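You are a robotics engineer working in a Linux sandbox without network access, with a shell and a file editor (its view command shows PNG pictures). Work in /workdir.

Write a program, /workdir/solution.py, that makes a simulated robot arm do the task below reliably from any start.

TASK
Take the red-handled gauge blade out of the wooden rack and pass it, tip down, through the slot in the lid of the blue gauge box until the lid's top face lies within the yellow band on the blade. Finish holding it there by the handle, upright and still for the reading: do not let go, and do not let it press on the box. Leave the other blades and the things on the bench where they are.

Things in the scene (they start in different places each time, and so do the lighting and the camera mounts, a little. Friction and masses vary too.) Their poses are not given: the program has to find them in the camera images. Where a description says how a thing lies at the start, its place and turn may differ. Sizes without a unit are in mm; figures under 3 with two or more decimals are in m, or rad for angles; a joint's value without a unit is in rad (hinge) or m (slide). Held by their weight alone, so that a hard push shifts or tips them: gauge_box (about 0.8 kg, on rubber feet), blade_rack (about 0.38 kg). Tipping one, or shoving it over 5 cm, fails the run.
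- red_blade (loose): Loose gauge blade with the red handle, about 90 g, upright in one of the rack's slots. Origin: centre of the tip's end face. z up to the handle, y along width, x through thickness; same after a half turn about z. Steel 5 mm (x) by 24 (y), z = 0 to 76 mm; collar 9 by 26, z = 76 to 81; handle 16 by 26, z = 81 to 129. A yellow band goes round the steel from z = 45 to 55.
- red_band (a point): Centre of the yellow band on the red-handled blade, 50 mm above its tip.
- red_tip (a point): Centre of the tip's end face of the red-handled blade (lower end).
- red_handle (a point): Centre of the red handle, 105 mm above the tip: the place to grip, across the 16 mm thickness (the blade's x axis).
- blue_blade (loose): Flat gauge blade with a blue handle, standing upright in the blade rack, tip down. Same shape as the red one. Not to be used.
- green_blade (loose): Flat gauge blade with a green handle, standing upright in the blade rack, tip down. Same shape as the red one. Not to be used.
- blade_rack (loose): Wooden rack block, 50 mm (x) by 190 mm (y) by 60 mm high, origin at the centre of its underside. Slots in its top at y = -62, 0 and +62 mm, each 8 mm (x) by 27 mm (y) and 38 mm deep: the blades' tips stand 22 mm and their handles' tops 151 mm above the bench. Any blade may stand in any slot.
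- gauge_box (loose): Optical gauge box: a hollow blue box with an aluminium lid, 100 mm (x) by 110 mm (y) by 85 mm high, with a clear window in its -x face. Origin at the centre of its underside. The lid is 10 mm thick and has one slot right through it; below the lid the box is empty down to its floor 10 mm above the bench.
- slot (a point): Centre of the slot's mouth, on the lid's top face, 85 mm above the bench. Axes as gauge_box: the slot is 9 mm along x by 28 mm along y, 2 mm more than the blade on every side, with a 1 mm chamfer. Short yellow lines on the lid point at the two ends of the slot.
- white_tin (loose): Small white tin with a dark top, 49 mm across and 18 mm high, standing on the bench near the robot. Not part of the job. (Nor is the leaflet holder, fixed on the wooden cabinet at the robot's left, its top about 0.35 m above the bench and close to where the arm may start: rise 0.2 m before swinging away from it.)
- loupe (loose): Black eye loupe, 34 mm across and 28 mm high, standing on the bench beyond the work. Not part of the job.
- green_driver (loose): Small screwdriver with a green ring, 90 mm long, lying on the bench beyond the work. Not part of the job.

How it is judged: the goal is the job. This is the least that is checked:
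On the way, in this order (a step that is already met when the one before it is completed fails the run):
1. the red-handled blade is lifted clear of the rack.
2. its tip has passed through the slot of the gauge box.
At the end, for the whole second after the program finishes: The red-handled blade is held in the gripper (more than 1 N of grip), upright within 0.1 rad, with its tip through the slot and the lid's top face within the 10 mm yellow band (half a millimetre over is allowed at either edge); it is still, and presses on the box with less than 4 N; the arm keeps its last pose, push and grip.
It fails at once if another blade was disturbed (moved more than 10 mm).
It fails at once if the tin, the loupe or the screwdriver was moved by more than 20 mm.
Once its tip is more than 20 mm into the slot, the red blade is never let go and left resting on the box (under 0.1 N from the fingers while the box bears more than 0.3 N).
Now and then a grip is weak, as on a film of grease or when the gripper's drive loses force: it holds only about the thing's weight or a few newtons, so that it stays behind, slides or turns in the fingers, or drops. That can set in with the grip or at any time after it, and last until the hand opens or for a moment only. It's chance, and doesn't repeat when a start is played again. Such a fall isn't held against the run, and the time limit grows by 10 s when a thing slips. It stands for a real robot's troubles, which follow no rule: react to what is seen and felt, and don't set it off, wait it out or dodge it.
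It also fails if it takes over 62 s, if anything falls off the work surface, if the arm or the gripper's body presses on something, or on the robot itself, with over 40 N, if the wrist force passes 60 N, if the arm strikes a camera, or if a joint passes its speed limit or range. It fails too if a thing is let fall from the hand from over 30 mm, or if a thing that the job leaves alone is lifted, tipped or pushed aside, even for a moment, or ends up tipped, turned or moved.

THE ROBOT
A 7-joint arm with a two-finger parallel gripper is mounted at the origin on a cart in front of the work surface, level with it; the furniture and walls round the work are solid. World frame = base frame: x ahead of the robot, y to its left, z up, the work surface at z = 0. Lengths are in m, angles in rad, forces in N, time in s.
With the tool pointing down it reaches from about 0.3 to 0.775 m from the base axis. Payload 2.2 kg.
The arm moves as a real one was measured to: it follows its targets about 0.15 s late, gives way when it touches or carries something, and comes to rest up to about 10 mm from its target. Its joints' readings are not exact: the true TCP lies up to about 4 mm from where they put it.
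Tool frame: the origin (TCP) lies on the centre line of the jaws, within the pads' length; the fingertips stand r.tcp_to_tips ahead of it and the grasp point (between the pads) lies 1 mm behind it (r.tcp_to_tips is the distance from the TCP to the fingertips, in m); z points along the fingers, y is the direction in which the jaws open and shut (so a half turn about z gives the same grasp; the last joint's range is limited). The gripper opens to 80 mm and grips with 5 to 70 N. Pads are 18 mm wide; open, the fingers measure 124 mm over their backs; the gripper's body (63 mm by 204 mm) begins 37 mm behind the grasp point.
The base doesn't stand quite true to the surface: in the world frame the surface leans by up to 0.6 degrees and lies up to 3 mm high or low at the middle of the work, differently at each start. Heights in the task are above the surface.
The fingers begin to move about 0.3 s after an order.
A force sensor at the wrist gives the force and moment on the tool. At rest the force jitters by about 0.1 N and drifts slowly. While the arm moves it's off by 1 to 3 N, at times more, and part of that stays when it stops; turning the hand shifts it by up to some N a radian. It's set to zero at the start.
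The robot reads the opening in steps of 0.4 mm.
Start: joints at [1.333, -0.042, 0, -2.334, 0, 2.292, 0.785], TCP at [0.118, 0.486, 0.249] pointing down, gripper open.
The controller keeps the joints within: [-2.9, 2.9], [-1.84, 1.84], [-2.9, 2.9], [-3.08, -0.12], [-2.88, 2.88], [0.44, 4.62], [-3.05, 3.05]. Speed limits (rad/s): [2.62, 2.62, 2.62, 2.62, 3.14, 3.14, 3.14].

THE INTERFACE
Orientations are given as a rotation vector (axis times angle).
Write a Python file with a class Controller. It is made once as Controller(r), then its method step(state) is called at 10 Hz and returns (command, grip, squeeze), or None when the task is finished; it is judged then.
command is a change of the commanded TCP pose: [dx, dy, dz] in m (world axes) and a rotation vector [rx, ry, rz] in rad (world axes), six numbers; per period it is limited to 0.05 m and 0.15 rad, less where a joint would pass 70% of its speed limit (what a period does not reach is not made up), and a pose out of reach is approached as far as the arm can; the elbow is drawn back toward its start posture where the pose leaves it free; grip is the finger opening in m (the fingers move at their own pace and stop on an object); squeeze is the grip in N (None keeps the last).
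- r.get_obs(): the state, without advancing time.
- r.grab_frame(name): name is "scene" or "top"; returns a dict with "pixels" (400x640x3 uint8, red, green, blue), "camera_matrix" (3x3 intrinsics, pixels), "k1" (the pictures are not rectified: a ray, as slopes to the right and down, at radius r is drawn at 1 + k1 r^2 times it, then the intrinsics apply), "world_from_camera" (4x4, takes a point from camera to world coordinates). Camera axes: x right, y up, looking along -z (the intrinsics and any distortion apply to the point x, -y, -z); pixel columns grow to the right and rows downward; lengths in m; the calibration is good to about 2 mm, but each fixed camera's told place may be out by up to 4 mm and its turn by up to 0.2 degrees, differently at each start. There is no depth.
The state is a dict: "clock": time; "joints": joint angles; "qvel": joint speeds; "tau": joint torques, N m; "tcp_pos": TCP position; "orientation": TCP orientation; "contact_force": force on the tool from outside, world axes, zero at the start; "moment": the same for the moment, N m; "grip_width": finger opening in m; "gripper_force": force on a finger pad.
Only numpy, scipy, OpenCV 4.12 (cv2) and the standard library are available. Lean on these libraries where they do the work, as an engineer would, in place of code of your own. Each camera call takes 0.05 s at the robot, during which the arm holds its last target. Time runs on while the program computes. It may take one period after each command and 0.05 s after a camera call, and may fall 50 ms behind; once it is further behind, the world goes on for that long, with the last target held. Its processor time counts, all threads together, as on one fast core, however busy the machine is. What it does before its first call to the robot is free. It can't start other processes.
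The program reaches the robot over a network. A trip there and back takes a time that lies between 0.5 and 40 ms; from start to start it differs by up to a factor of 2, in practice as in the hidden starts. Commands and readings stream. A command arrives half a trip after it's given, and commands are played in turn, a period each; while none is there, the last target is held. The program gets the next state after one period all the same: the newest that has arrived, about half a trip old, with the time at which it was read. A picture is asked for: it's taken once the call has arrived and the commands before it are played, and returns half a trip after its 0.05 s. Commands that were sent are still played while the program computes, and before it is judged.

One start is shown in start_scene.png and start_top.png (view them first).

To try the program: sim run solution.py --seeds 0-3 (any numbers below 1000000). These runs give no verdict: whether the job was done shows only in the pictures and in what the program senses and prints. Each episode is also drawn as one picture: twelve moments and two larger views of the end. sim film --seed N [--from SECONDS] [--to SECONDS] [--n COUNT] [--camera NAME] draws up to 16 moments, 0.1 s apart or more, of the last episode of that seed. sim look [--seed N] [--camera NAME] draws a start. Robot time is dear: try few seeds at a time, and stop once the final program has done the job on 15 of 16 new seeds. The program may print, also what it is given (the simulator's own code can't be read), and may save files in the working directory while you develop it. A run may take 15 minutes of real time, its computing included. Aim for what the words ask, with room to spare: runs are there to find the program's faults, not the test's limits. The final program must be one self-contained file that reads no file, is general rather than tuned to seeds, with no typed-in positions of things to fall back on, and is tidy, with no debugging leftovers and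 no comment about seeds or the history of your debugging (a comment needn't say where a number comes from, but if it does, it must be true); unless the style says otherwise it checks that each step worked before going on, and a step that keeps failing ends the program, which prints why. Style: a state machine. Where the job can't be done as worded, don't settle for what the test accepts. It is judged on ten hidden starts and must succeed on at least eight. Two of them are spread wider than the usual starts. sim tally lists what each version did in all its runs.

View /workdir/start_scene.png

View /workdir/start_top.png

```bash
cd /workdir; ls -la; sim --help; sim run --help; sim look --help; sim film --help; nproc; python3 -V
```

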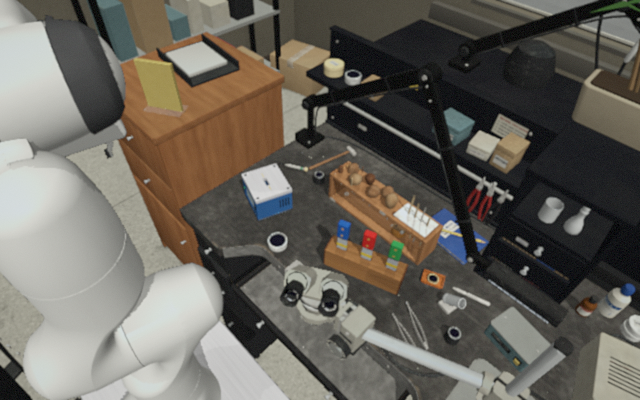

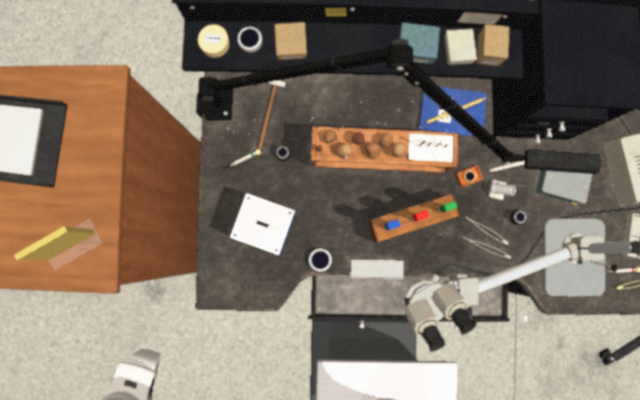

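```text
total 820
drwxr-xr-x  3 agent agent   4096 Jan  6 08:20 .
drwxr-xr-x 23 root  root    4096 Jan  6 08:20 ..
drwxr-xr-x  2 agent agent   4096 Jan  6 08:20 pics
-rw-r--r--  1 agent agent 428735 Jan  1  1970 start_scene.png
-rw-r--r--  1 agent agent 396977 Jan  1  1970 start_top.png
usage: sim [-h] {run,look,film,tally} ...

positional arguments:
  {run,look,film,tally}

options:
  -h, --help            show this help message and exit
usage: sim run [-h] [--seeds SEEDS] [--film] program

positional arguments:
  program

options:
  -h, --help     show this help message and exit
  --seeds SEEDS
  --film
usage: sim look [-h] [--seed SEED] [--camera CAMERA]

options:
  -h, --help       show this help message and exit
  --seed SEED
  --camera CAMERA
usage: sim film [-h] [--seed SEED] [--from START] [--to STOP] [--n N]
                [--camera CAMERA]

options:
  -h, --help       show this help message and exit
  --seed SEED
  --from START
  --to STOP
  --n N
  --camera CAMERA
4
Python 3.13.15
```

```bash
cd /workdir; mkdir -p d; cat > probe.py <<'E'
import numpy as np, pickle, time, os
class Controller:
    def __init__(s,r):
        s.r=r; s.n=0
        print([a for a in dir(r) if not a.startswith('_')], r.tcp_to_tips)
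    def step(s,st):
        fr={c:[s.r.grab_frame(c) for i in range(3)] for c in ('scene','top')}
        k=len(os.listdir('d'))
        pickle.dump((st,fr),open(f'd/p{k}.pkl','wb'))
        print(k,st)
        for c in fr: print({a:b for a,b in fr[c][0].items() if a!='pixels'})
        return None
E
sim run probe.py --seeds 0-1; ls d pics; sim tally
```

```text
seed 0: ran (1.77 s)
  peaks (forces smoothed over 0.04 s; joint_speed as a share of its limit): {'wrist_N': 0.04, 'joint_speed': 0.0}
  printed:
    ['Unreachable', 'get_obs', 'grab_frame', 'tcp_to_tips'] 0.008
    1 {'clock': 0.0, 'joints': array([ 1.33289120e+00, -4.26851050e-02,  1.17201605e-04, -2.33742862e+00,
           -2.56363149e-07,  2.29222402e+00,  7.85417062e-01]), 'qvel': array([-0.00323775, -0.00069216, -0.00267053,  0.00103381,  0.00178115,
            0.0052267 ,  0.00048403]), 'tau': array([ -0.04286689, -27.11498774,  -0.08017432,  21.31697576,
             0.47142206,   2.45824448,   0.04114577]), 'tcp_pos': array([0.11748118, 0.48470935, 0.24827907]), 'orientation': array([ 2.46804391,  1.94127372, -0.00310402]), 'contact_force': array([0., 0., 0.]), 'moment': array([-0.00160423, -0.00103768, -0.00241302]), 'gripper_force': 0.0, 'grip_width': 0.080514}
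    {'camera_matrix': array([[402.47789392,   0.        , 312.2540813 ],
           [  0.        , 402.47789392, 194.82051943],
           [  0.        ,   0.        ,   1.        ]]), 'k1': -0.051409503482774545, 'world_from_camera': array([[ 0.70685289,  0.5388376 , -0.45827179,  0.02567609],
           [-0.70687769,  0.51414864, -0.4857727 , -0.34156049],
           [-0.02613278,  0.66731194,  0.74431973,  0.83953717],
           [ 0.        ,  0.        ,  0.        ,  1.        ]])}
    {'camera_matrix': array([[617.89989662,   0.        , 323.09270856],
           [  0.        , 617.89989662, 206.64541914],
           [  0.        ,   0.        ,   1.        ]]), 'k1': -0.1517521829441527, 'world_from_camera': array([[ 0.00410197,  0.99710901, -0.0758735 ,  0.40761607],
           [-0.9999845 ,  0.00380439, -0.00406608,  0.1650713 ],
           [-0.00376567,  0.075889  ,  0.99710916,  1.41309272],
           [ 0.        ,  0.        ,  0.        ,  1.        ]])}
seed 1: ran (1.76 s)
  peaks (forces smoothed over 0.04 s; joint_speed as a share of its limit): {'wrist_N': 0.03, 'joint_speed': 0.0}
  printed:
    ['Unreachable', 'get_obs', 'grab_frame', 'tcp_to_tips'] 0.008
    0 {'clock': 0.0, 'joints': array([ 1.33290191e+00, -4.26702660e-02,  1.02158167e-04, -2.33743399e+00,
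            3.04034302e-06,  2.29225119e+00,  7.85395504e-01]), 'qvel': array([-0.00278392,  0.00018503,  0.00357978,  0.00286272,  0.00192286,
            0.00232485,  0.0015136 ]), 'tau': array([ -0.22394785, -26.93514915,  -0.26368299,  21.40517162,
             0.48054237,   2.47340839,   0.04091908]), 'tcp_pos': array([0.11748345, 0.48471118, 0.24827174]), 'orientation': array([ 2.46803463,  1.94129648, -0.0030985 ]), 'contact_force': array([0., 0., 0.]), 'moment': array([ 0.00238119, -0.00544806,  0.00161186]), 'gripper_force': 0.0, 'grip_width': 0.080514}
    {'camera_matrix': array([[402.47789392,   0.        , 312.2540813 ],
           [  0.        , 402.47789392, 194.82051943],
           [  0.        ,   0.        ,   1.        ]]), 'k1': -0.051409503482774545, 'world_from_camera': array([[ 0.71130597,  0.52678682, -0.46533801,  0.04784309],
           [-0.70283531,  0.52539194, -0.47956839, -0.31861625],
           [-0.00814546,  0.66817584,  0.7439588 ,  0.84799648],
           [ 0.        ,  0.        ,  0.        ,  1.        ]])}
    {'camera_matrix': array([[617.89989662,   0.        , 323.09270856],
           [  0.        , 617.89989662, 206.64541914],
           [  0.        ,   0.        ,   1.        ]]), 'k1': -0.1517521829441527, 'world_from_camera': array([[-0.01930905,  0.99888721, -0.04302907,  0.42127743],
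           [-0.9997846 , -0.01896304,  0.00843502,  0.16226174],
           [ 0.00760968,  0.04318267,  0.99903821,  1.4079759 ],
           [ 0.        ,  0.        ,  0.        ,  1.        ]])}
2 run
d:
p0.pkl
p1.pkl

pics:
version 1, probe.py: 2 runs, on seeds 0-1; peak wrist force 0 N, highest fall 0 mm, largest shift of a thing to be left alone 0 mm
The program as it stands hasn't run.
```

```bash
cd /workdir; rm d/*; cat > probe.py <<'E'
import numpy as np, pickle, time, os
class Controller:
    def __init__(s,r):
        s.r=r; s.n=0
    def step(s,st):
        fr={c:[s.r.grab_frame(c) for i in range(3)] for c in ('scene','top')}
        k='%.4f'%fr['top'][0]['world_from_camera'][0,3]
        pickle.dump((st,fr),open(f'd/p{k}.pkl','wb'))
        print(k)
        return None
E
sim run probe.py --seeds 0-9 | grep -v -e peaks -e printed; ls d pics; sim look --seed 2
```

```text
seed 0: ran (1.77 s)
    0.4076
seed 1: ran (1.76 s)
    0.4213
seed 2: ran (1.77 s)
    0.3916
seed 3: ran (1.75 s)
    0.3954
seed 4: ran (1.79 s)
    0.4197
seed 5: ran (1.77 s)
    0.3855
seed 6: ran (1.75 s)
    0.4041
seed 7: ran (1.77 s)
    0.4049
seed 8: ran (1.77 s)
    0.3891
seed 9: ran (1.74 s)
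    0.3911
10 run
d:
p0.3855.pkl
p0.3891.pkl
p0.3911.pkl
p0.3916.pkl
p0.3954.pkl
p0.4041.pkl
p0.4049.pkl
p0.4076.pkl
p0.4197.pkl
p0.4213.pkl

pics:
picture: /workdir/pics/look_1.png
```

```bash
cd /workdir; i=0; for k in 0.4076 0.4213 0.3916 0.3954 0.4197 0.3855 0.4041 0.4049 0.3891 0.3911; do mv d/p$k.pkl d/s$i.pkl; i=$((i+1)); done
cat > v.py <<'E'
import pickle,cv2,numpy as np
D=[pickle.load(open(f'd/s{i}.pkl','rb')) for i in range(10)]
T=[d[1]['top'][0]['pixels'][120:330,170:530,::-1] for d in D]
cv2.imwrite('pics/a.png',cv2.resize(np.vstack([np.hstack(T[i:i+3]) for i in (0,3,6)]),None,fx=1.7,fy=1.7,interpolation=cv2.INTER_CUBIC))
T=[d[1]['scene'][0]['pixels'][120:330,170:530,::-1] for d in D]
cv2.imwrite('pics/b.png',cv2.resize(np.vstack([np.hstack(T[i:i+3]) for i in (0,3,6)]),None,fx=1.7,fy=1.7,interpolation=cv2.INTER_CUBIC))
f=D[0][1]
a=cv2.resize(f['top'][0]['pixels'][170:280,210:480,::-1],None,fx=6,fy=6,interpolation=cv2.INTER_NEAREST)
b=cv2.resize(f['scene'][0]['pixels'][150:300,190:460,::-1],None,fx=6,fy=6,interpolation=cv2.INTER_NEAREST)
cv2.imwrite('pics/c.png',np.vstack([a,b]))
print(np.std(f['top'][0]['pixels'].astype(float)-f['top'][1]['pixels']))
E
python3 v.py
```

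View /workdir/pics/a.png

View /workdir/pics/b.png

View /workdir/pics/c.png

```text
2.6916985917063134
```

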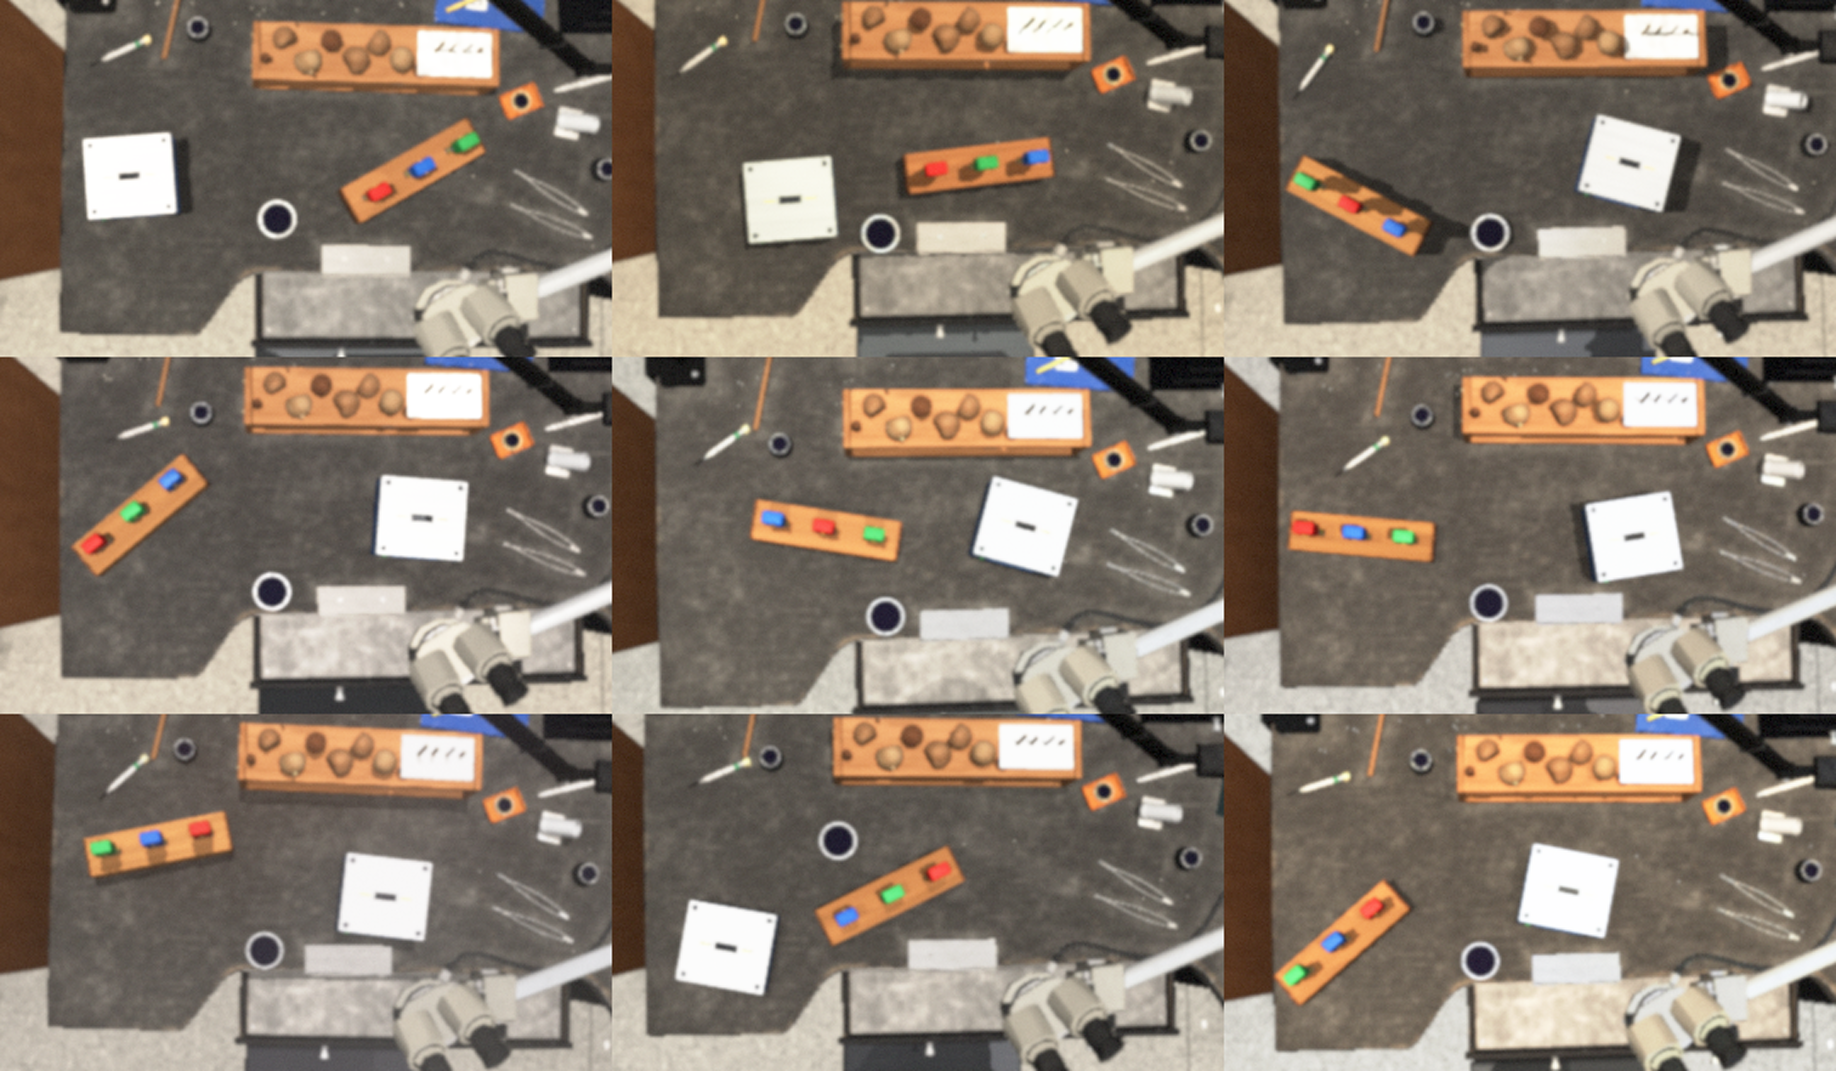

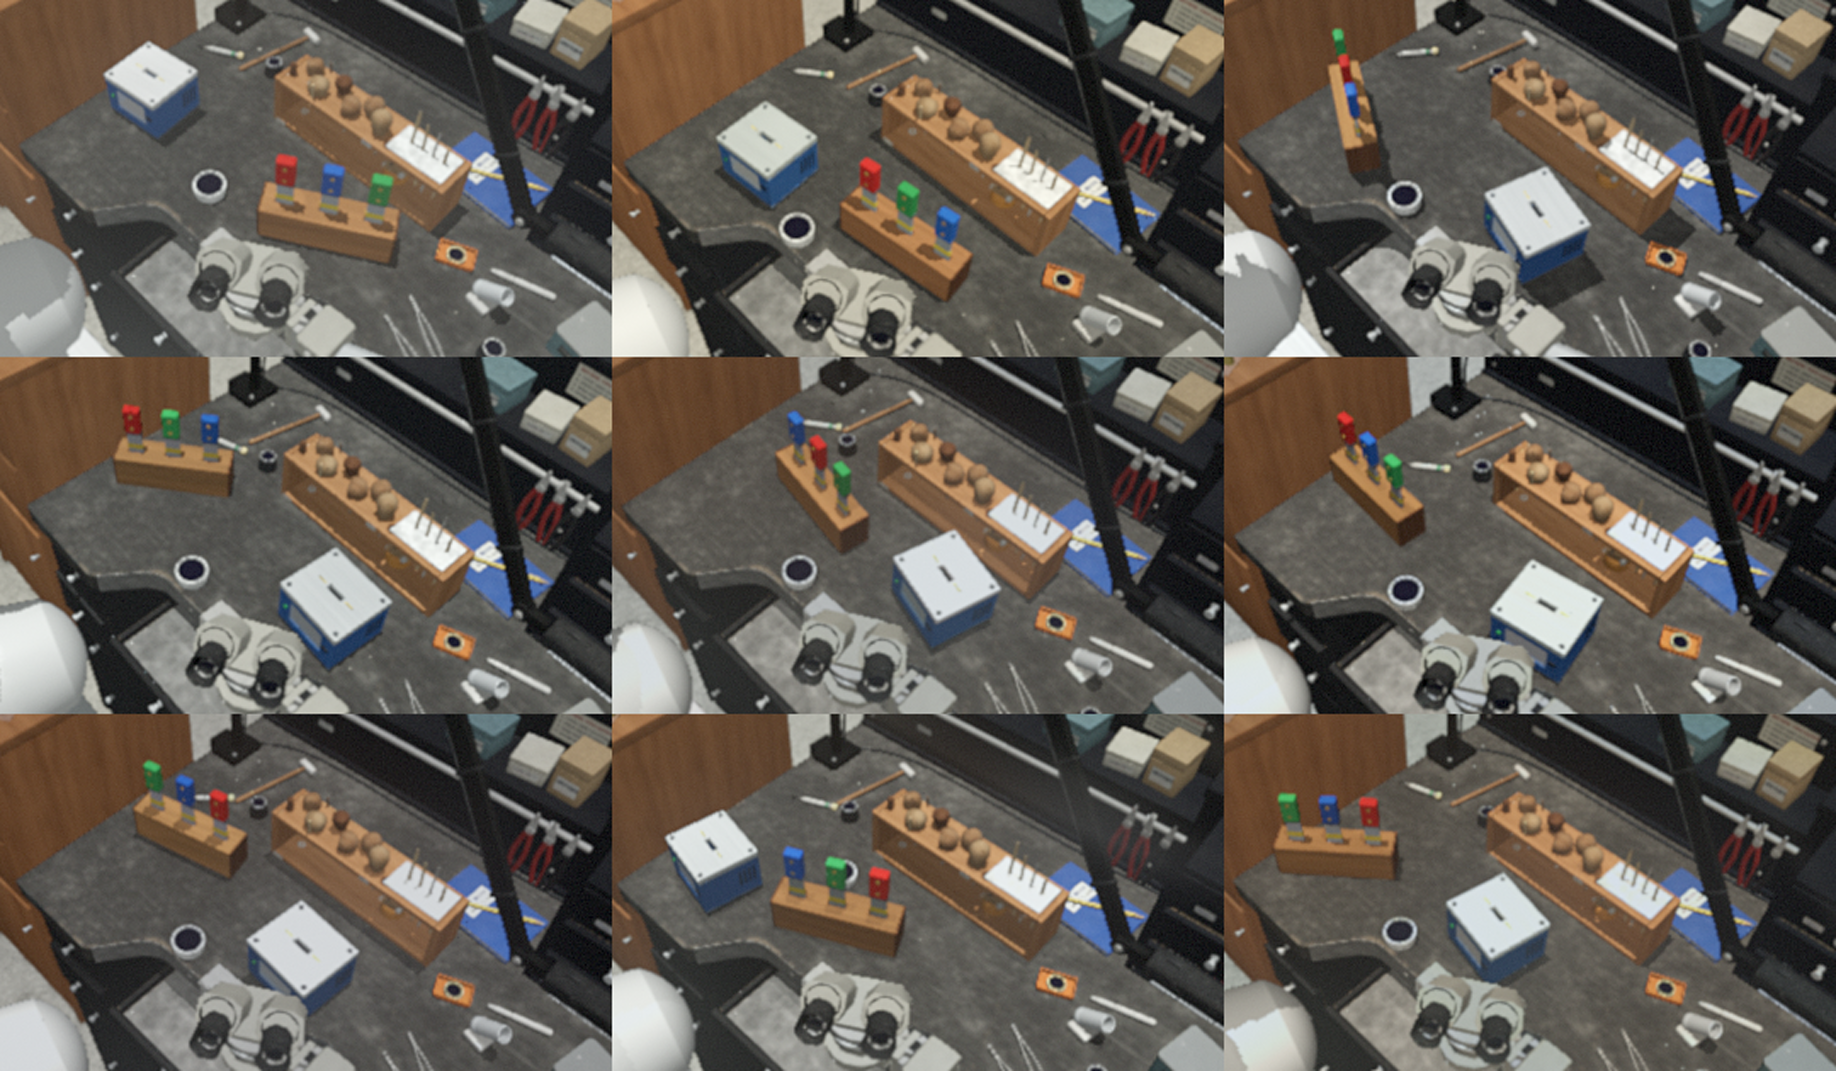

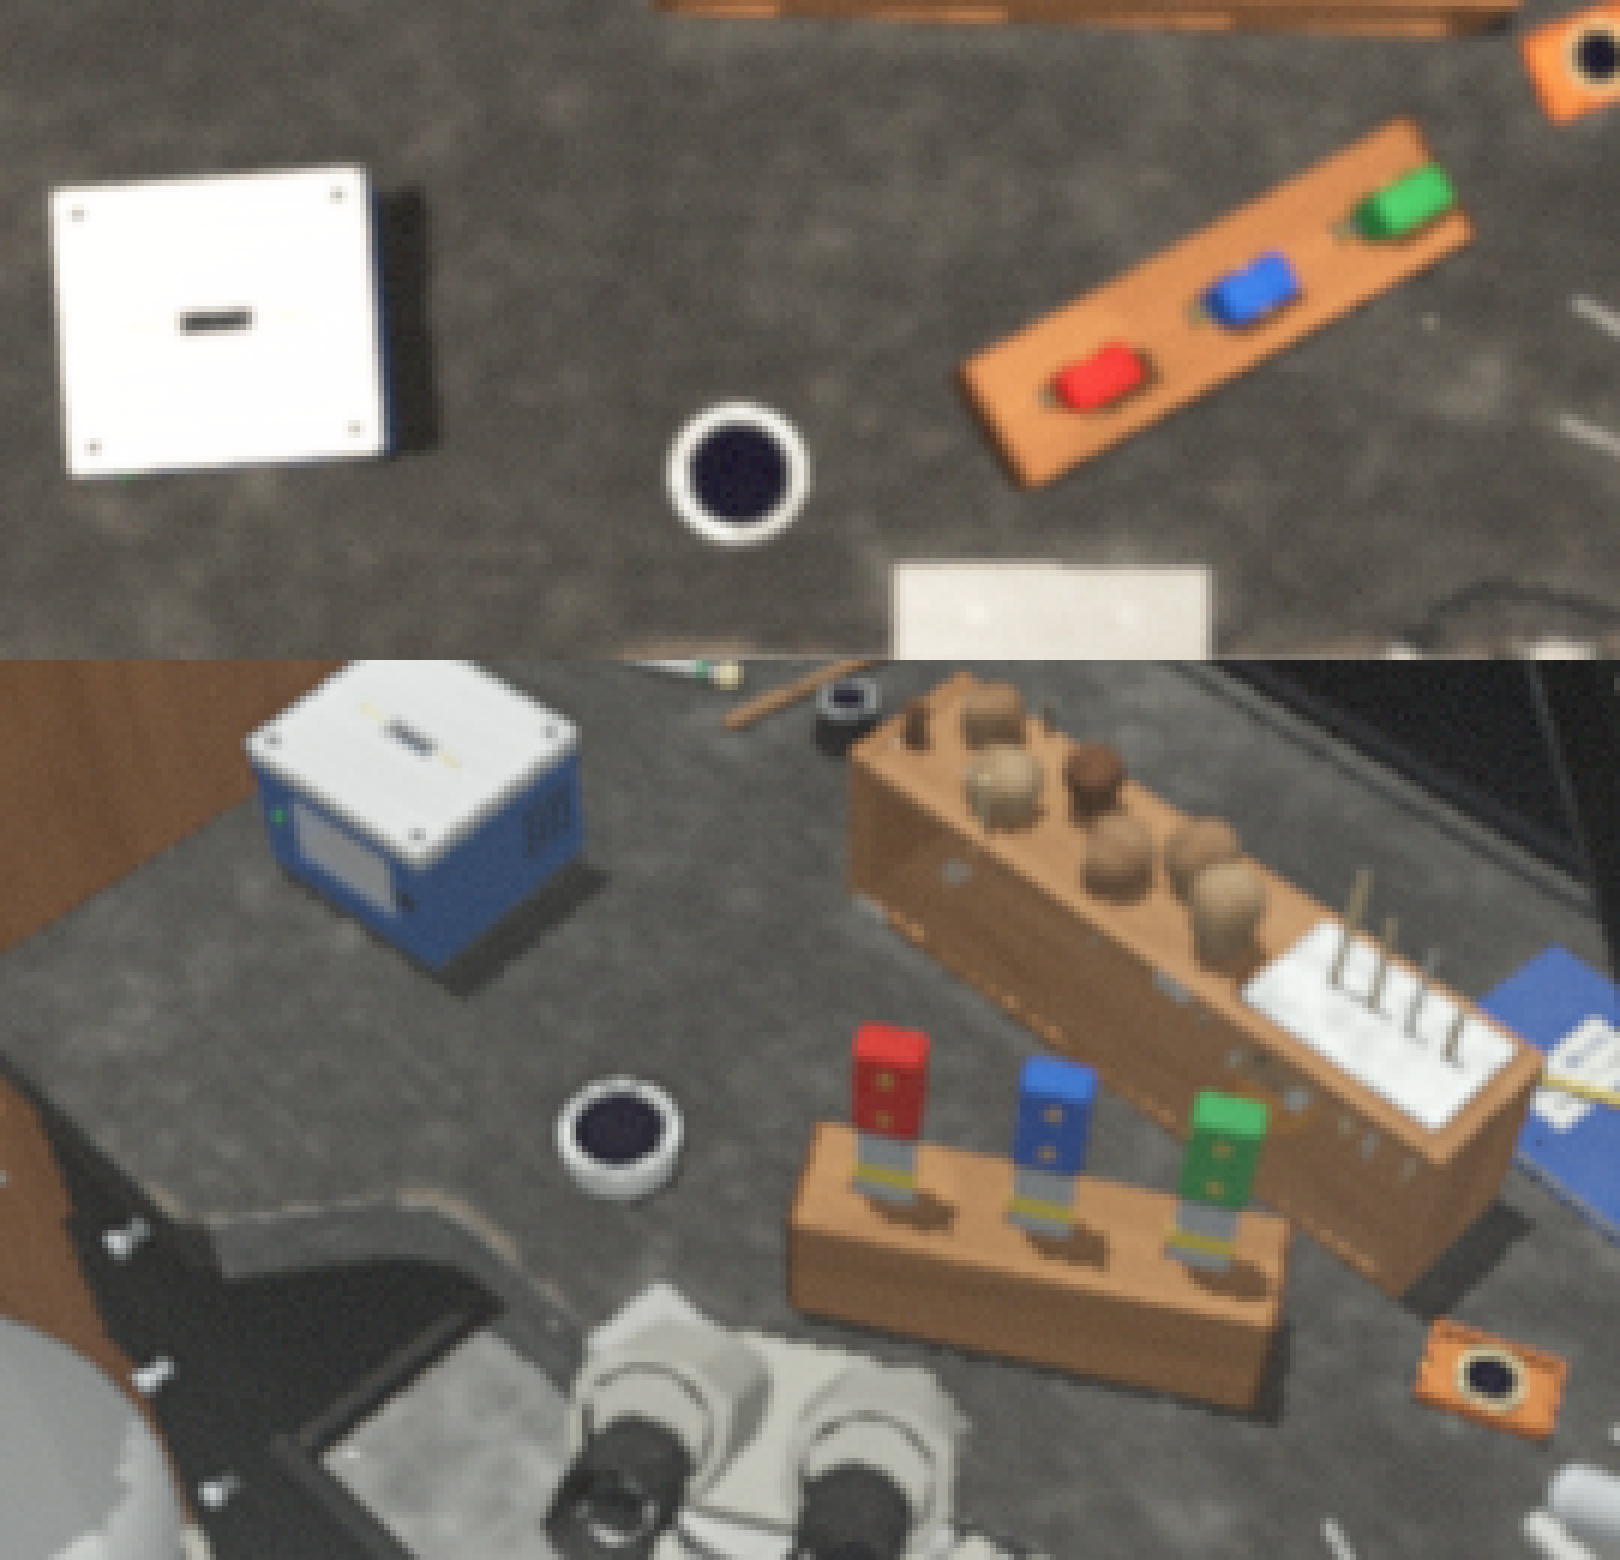

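```bash
cd /workdir; cat > per.py <<'E'
import cv2, numpy as np
from scipy.optimize import least_squares
from scipy.spatial.transform import Rotation as Rot
from scipy.ndimage import map_coordinates
class View:
    def __init__(s, frames):
        f=frames[0]
        s.img=np.mean([g['pixels'] for g in frames],axis=0).astype(np.float32)
        s.K=f['camera_matrix']; s.k1=f['k1']; T=f['world_from_camera']
        s.R=T[:3,:3]*[1,-1,-1]; s.eye=T[:3,3]
    def project(s,P):
        c=(np.asarray(P)-s.eye)@s.R
        u=c[...,:2]/c[...,2:]
        u=u*(1+s.k1*np.sum(u*u,-1,keepdims=True))
        return u*np.diag(s.K)[:2]+s.K[:2,2]
    def ray(s,px):
        u=cv2.undistortPoints(np.asarray(px,float).reshape(-1,1,2),s.K,np.array([s.k1,0,0,0])).reshape(-1,2)
        return np.c_[u,np.ones(len(u))]@s.R.T
    def on_plane(s,px,z):
        d=s.ray(px); return s.eye+d*(z-s.eye[2])/d[:,2:]
E
cat > v.py <<'E'
import pickle,cv2,numpy as np
from per import *
D=[pickle.load(open(f'd/s{i}.pkl','rb')) for i in range(10)]
t,s=View(D[0][1]['top']),View(D[0][1]['scene'])
cv2.imwrite('pics/a.png',cv2.resize(np.vstack([t.img[...,::-1],s.img[...,::-1]]),None,fx=2,fy=2,interpolation=cv2.INTER_CUBIC))
for i in range(10):
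    t,s=View(D[i][1]['top']),View(D[i][1]['scene'])
    hsv=cv2.cvtColor(t.img/255,cv2.COLOR_RGB2HSV)
    m=((hsv[...,0]<10)|(hsv[...,0]>345))&(hsv[...,1]>.6)&(hsv[...,2]>.4)
    n,l,st,c=cv2.connectedComponentsWithStats(m.astype(np.uint8))
    print(i,[(st[k,4],t.on_plane(c[k],.151).round(3)[0]) for k in range(1,n) if st[k,4]>10])
    m=(hsv[...,1]<.2)&(hsv[...,2]>.65)
    n,l,st,c=cv2.connectedComponentsWithStats(m.astype(np.uint8))
    print('  ',[(st[k,4],t.on_plane(c[k],.085).round(3)[0],t.img[l==k].mean(0).round()) for k in range(1,n) if 1900<st[k,4]<2800])
E
python3 v.py
```

View /workdir/pics/a.png

```text
0 [(np.int32(96), array([0.451, 0.027, 0.151]))]
   [(np.int32(2509), array([0.473, 0.338, 0.085]), array([250., 249., 248.], dtype=float32))]
1 [(np.int32(90), array([0.448, 0.077, 0.151]))]
   [(np.int32(2080), array([0.629, 0.838, 0.085]), array([243., 237., 220.], dtype=float32)), (np.int32(2433), array([0.415, 0.257, 0.085]), array([239., 238., 224.], dtype=float32))]
2 [(np.int32(81), array([0.422, 0.324, 0.151]))]
   [(np.int32(2691), array([0.638, 0.853, 0.085]), array([241., 236., 224.], dtype=float32)), (np.int32(2325), array([ 0.467, -0.028,  0.085]), array([240., 239., 235.], dtype=float32)), (np.int32(2093), array([0.338, 0.058, 0.085]), array([196., 188., 175.], dtype=float32))]
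3 [(np.int32(106), array([0.439, 0.363, 0.151]))]
   [(np.int32(2429), array([ 0.469, -0.047,  0.085]), array([248., 247., 247.], dtype=float32))]
4 [(np.int32(83), array([0.487, 0.208, 0.151]))]
   [(np.int32(2106), array([0.629, 0.835, 0.085]), array([238., 238., 235.], dtype=float32)), (np.int32(2466), array([ 0.482, -0.044,  0.085]), array([245., 246., 246.], dtype=float32))]
5 [(np.int32(95), array([0.469, 0.376, 0.151]))]
   [(np.int32(2759), array([0.635, 0.85 , 0.085]), array([239., 239., 239.], dtype=float32)), (np.int32(2365), array([ 0.454, -0.037,  0.085]), array([246., 246., 247.], dtype=float32))]
6 [(np.int32(85), array([0.524, 0.224, 0.151]))]
   [(np.int32(2716), array([0.634, 0.852, 0.085]), array([233., 230., 227.], dtype=float32)), (np.int32(2390), array([ 0.448, -0.013,  0.085]), array([242., 240., 240.], dtype=float32))]
7 [(np.int32(93), array([0.468, 0.058, 0.151]))]
   [(np.int32(2517), array([0.381, 0.321, 0.085]), array([246., 245., 245.], dtype=float32))]
8 [(np.int32(88), array([0.444, 0.288, 0.151]))]
   [(np.int32(2381), array([0.633, 0.839, 0.085]), array([244., 245., 244.], dtype=float32)), (np.int32(2483), array([0.463, 0.043, 0.085]), array([247., 248., 249.], dtype=float32))]
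9 [(np.int32(91), array([0.475, 0.03 , 0.151]))]
   [(np.int32(2360), array([0.525, 0.278, 0.085]), array([245., 245., 244.], dtype=float32))]
[ WARN:0@0.286] global loadsave.cpp:1063 imwrite_ Unsupported depth image for selected encoder is fallbacked to CV_8U.
```

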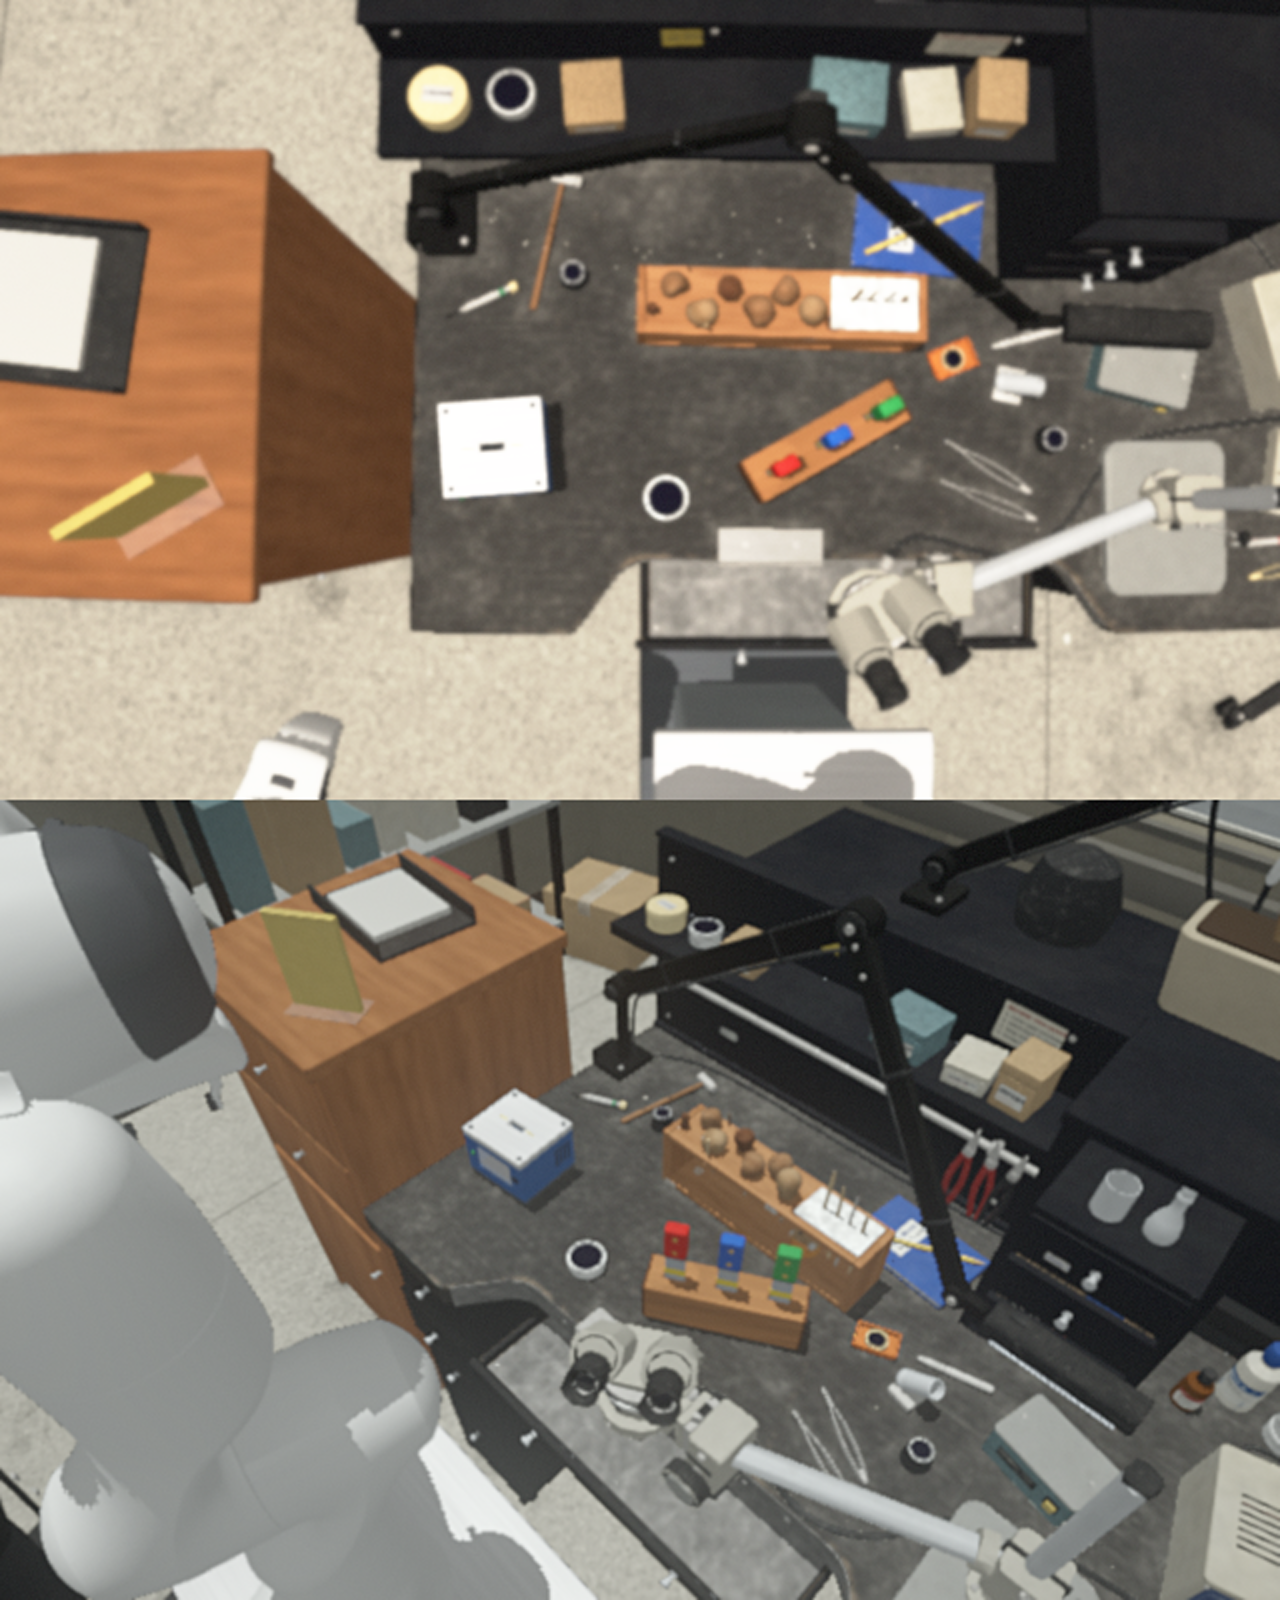

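```bash
cd /workdir; cat > v.py <<'E'
import pickle,cv2,numpy as np
from per import *
D=pickle.load(open(f'd/s0.pkl','rb'))
t,s=View(D[1]['top']),View(D[1]['scene'])
def tri(a,b):
    a=np.array(a)/2;b=(np.array(b)-[0,800])/2
    r=least_squares(lambda P:np.r_[t.project(P)-a,s.project(P)-b],[.4,0,0]);return r.x.round(3),r.fun.round(1)
for n,a,b in [('eye1',(886,692),(582,1385)),('eye2',(950,655),(662,1408)),('mic front',(865,572),(625,1325)),('mic block',(950,590),(725,1420)),('cab',(257,600),(305,1070)),('cab2',(270,152),(565,935)),('leaf',(52,535),(263,910)),('leaf2',(150,475),(335,915)),('lamp',(812,120),(858,920)),('lamp2',(1035,320),(960,1300)),('toolrack',(640,335),(665,1140)),('pins',(858,292),(835,1172))]: print(n,*tri(a,b))
E
python3 v.py
```

```text
eye1 [ 0.228 -0.064  0.209] [-0.1  0.2  0.2 -0. ]
eye2 [ 0.262 -0.128  0.205] [-0.4  0.4  0.5 -0.1]
mic front [ 0.329 -0.039  0.167] [-5.9  7.1  8.9 -1.1]
mic block [ 0.323 -0.15   0.123] [ 0.8 -0.8 -1.   0.1]
cab [0.306 0.572 0.153] [-0.6  1.2  1.6 -0.2]
cab2 [0.782 0.574 0.147] [-0.3  0.4  0.7 -0.1]
leaf [0.376 0.722 0.306] [-0.1  0.1  0.2 -0. ]
leaf2 [0.433 0.624 0.31 ] [-0.1  0.2  0.4 -0. ]
lamp [0.732 0.032 0.403] [-1.   0.8  1.6 -0.2]
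lamp2 [ 0.606 -0.244  0.119] [-1.   0.7  1.2 -0.1]
toolrack [0.594 0.178 0.08 ] [-0.1  0.1  0.1 -0. ]
pins [ 0.632 -0.05   0.156] [ 1.  -0.8 -1.4  0.2]
```

```bash
cd /workdir; cat > exp.py <<'E'
import pickle,sys
exec(open('/workdir/per.py').read())
def down(yaw): return Rot.from_euler('z',yaw)*Rot.from_matrix([[0,1,0],[1,0,0],[0,0,-1]])
def coarse(t):
    hsv=cv2.cvtColor(t.img/255,cv2.COLOR_RGB2HSV);H=hsv[...,0]
    out=[]
    for m in ((H<10)|(H>345),(H>100)&(H<160),(H>205)&(H<240)):
        m=m&(hsv[...,1]>.5)&(hsv[...,2]>.6)
        n,l,st,c=cv2.connectedComponentsWithStats(m.astype(np.uint8))
        P=[t.on_plane(c[k],.151)[0] for k in range(1,n) if 40<st[k,4]<150]
        if out: P.sort(key=lambda p:np.linalg.norm(p-out[0]))
        out.append(P[0])
    d=out[1]-out[2]; yaw=np.arctan(-d[0]/d[1])
    m=(hsv[...,1]<.2)&(hsv[...,2]>.65)
    n,l,st,c=cv2.connectedComponentsWithStats(m.astype(np.uint8))
    for k in range(1,n):
        if st[k,4]<2000: continue
        P=t.on_plane(np.argwhere(l==k)[:,::-1],.085)[:,:2]
        cc,wh,a=cv2.minAreaRect((P*1000).astype(np.float32))
        if 95<min(wh)<106 and 105<max(wh)<116:
            a=np.radians(a+(90 if wh[0]>wh[1] else 0)); a=(a+np.pi/2)%np.pi-np.pi/2
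            return out[0],yaw,np.r_[np.array(cc)/1000,.085],a
class Controller:
    def __init__(s,r):
        s.r=r;s.g=s.run();s.log=[];s.pics=[];s.grip=.08;s.sq=None
    def step(s,st):
        s.st=st
        c=next(s.g,None)
        if c is None:
            pickle.dump((s.log,s.pics),open('d/e%.4f.pkl'%s.pics[0][2]['top'][0]['world_from_camera'][0,3],'wb'));return None
        s.log.append((st,s.p.copy(),s.R.as_rotvec(),s.tag))
        return c,s.grip,s.sq
    def pic(s,tag):
        s.pics.append((tag,s.st,{c:[s.r.grab_frame(c) for i in range(2)] for c in ('scene','top')}))
    def cmd(s,p,R=None):
        R=s.R if R is None else R
        c=np.r_[p-s.p,(R*s.R.inv()).as_rotvec()];s.p=np.array(p);s.R=R;return c
    def move(s,p,R,T,tag):
        s.tag=tag
        p0,R0=s.p,s.R;d=(R*R0.inv()).as_rotvec();n=int(T*10)
        for i in range(1,n+1):
            u=i/n;u=u*u*(3-2*u);yield s.cmd(p0+u*(p-p0),Rot.from_rotvec(d*u)*R0)
    def wait(s,n):
        for i in range(n): yield np.zeros(6)
    def servo(s,p,R,n,tag,k=.25):
        s.tag=tag
        for i in range(n):
            e=p-s.st['tcp_pos'];w=(R*Rot.from_rotvec(s.st['orientation']).inv()).as_rotvec()
            yield s.cmd(s.p+k*e,Rot.from_rotvec(k*w)*s.R)
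    def run(s):
        s.p=s.st['tcp_pos'].copy();s.R=Rot.from_rotvec(s.st['orientation']);s.tag='start'
        s.pic('start');h,yaw,b,by=coarse(View(s.pics[0][2]['top']));print(h,yaw,b,by)
        Z=np.array([0,0,1.])
        yield from s.move(s.p+.2*Z,s.R,1.2,'rise')
        s.grip=.05
        g=h-.025*Z;R=down(yaw)
        yield from s.move(g+.2*Z,R,2.5,'swing')
        yield from s.move(g+.05*Z,R,1.2,'down')
        yield from s.wait(8)
        yield from s.servo(g+.05*Z,R,15,'servo')
        s.pic('pre')
        yield from s.move(s.p-.05*Z,s.R,1,'down2')
        yield from s.wait(4)
        yield from s.servo(g,R,12,'servo2')
        s.pic('open')
        s.grip=0;s.sq=30;s.tag='close'
        yield from s.wait(12)
        s.pic('closed')
        yield from s.move(s.p+.06*Z,s.R,1.5,'lift')
        yield from s.wait(5)
        s.pic('lifted')
        yield from s.move(s.p+.09*Z,s.R,1,'lift2')
        R=down(by);q=b+.104*Z
        yield from s.move(q+.085*Z,R,2,'carry')
        yield from s.move(q+.015*Z,R,1,'down3')
        yield from s.wait(4)
        yield from s.servo(q+.015*Z,R,12,'servo3')
        s.pic('hover')
        X=np.array([np.cos(by),np.sin(by),0])
        s.tag='ramp'
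        for i in range(15): yield s.cmd(s.p+.001*X)
        yield from s.wait(6)
        s.tag='touch';f0=s.st['contact_force'][2]
        for i in range(50):
            if s.st['contact_force'][2]-f0>6:break
            yield s.cmd(s.p-.001*Z)
        yield from s.wait(5)
        s.pic('touch')
        s.tag='up'
        for i in range(15): yield s.cmd(s.p+.001*Z)
        s.tag='back'
        for i in range(15): yield s.cmd(s.p-.001*X)
        yield from s.wait(6)
E
sim run exp.py --seeds 2-3; sim run exp.py --seeds 0; ls d pics
```

```text
seed 2: stopped at 0.32 s: the program stopped with an error, or used up its computing time (0.32 s)
  peaks (forces smoothed over 0.04 s; joint_speed as a share of its limit): {'wrist_N': 0.03, 'joint_speed': 0.0}
  printed:
    Traceback (most recent call last):
      File "/workdir/exp.py", line 28, in step
        c=next(s.g,None)
      File "/workdir/exp.py", line 52, in run
        s.pic('start');h,yaw,b,by=coarse(View(s.pics[0][2]['top']));print(h,yaw,b,by)
                                  ~~~~~~^^^^^^^^^^^^^^^^^^^^^^^^^^^
      File "/workdir/exp.py", line 12, in coarse
        out.append(P[0])
                   ~^^^
    IndexError: list index out of range
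seed 3: ran (30.55 s)
  peaks (forces smoothed over 0.04 s; joint_speed as a share of its limit): {'wrist_N': 6.42, 'joint_speed': 0.3}
  printed:
    [0.43900605 0.36465029 0.151     ] 0.6832730090690757 [ 0.46885281 -0.04747808  0.085     ] -0.09119276099482043
seed 3 drawn, picture: /workdir/pics/film_14_3.png
2 run
seed 0: ran (30.47 s)
  peaks (forces smoothed over 0.04 s; joint_speed as a share of its limit): {'wrist_N': 6.62, 'joint_speed': 0.35}
  printed:
    [0.45077271 0.02744666 0.151     ] 0.5103518143203789 [0.4726554  0.33768222 0.085     ] 0.0827912700591904
seed 0 drawn, picture: /workdir/pics/film_15_0.png
1 run
d:
e0.3954.pkl
e0.4076.pkl
s0.pkl
s1.pkl
s2.pkl
s3.pkl
s4.pkl
s5.pkl
s6.pkl
s7.pkl
s8.pkl
s9.pkl

pics:
a.png
b.png
c.png
film_14_3.png
film_15_0.png
look_1.png
```

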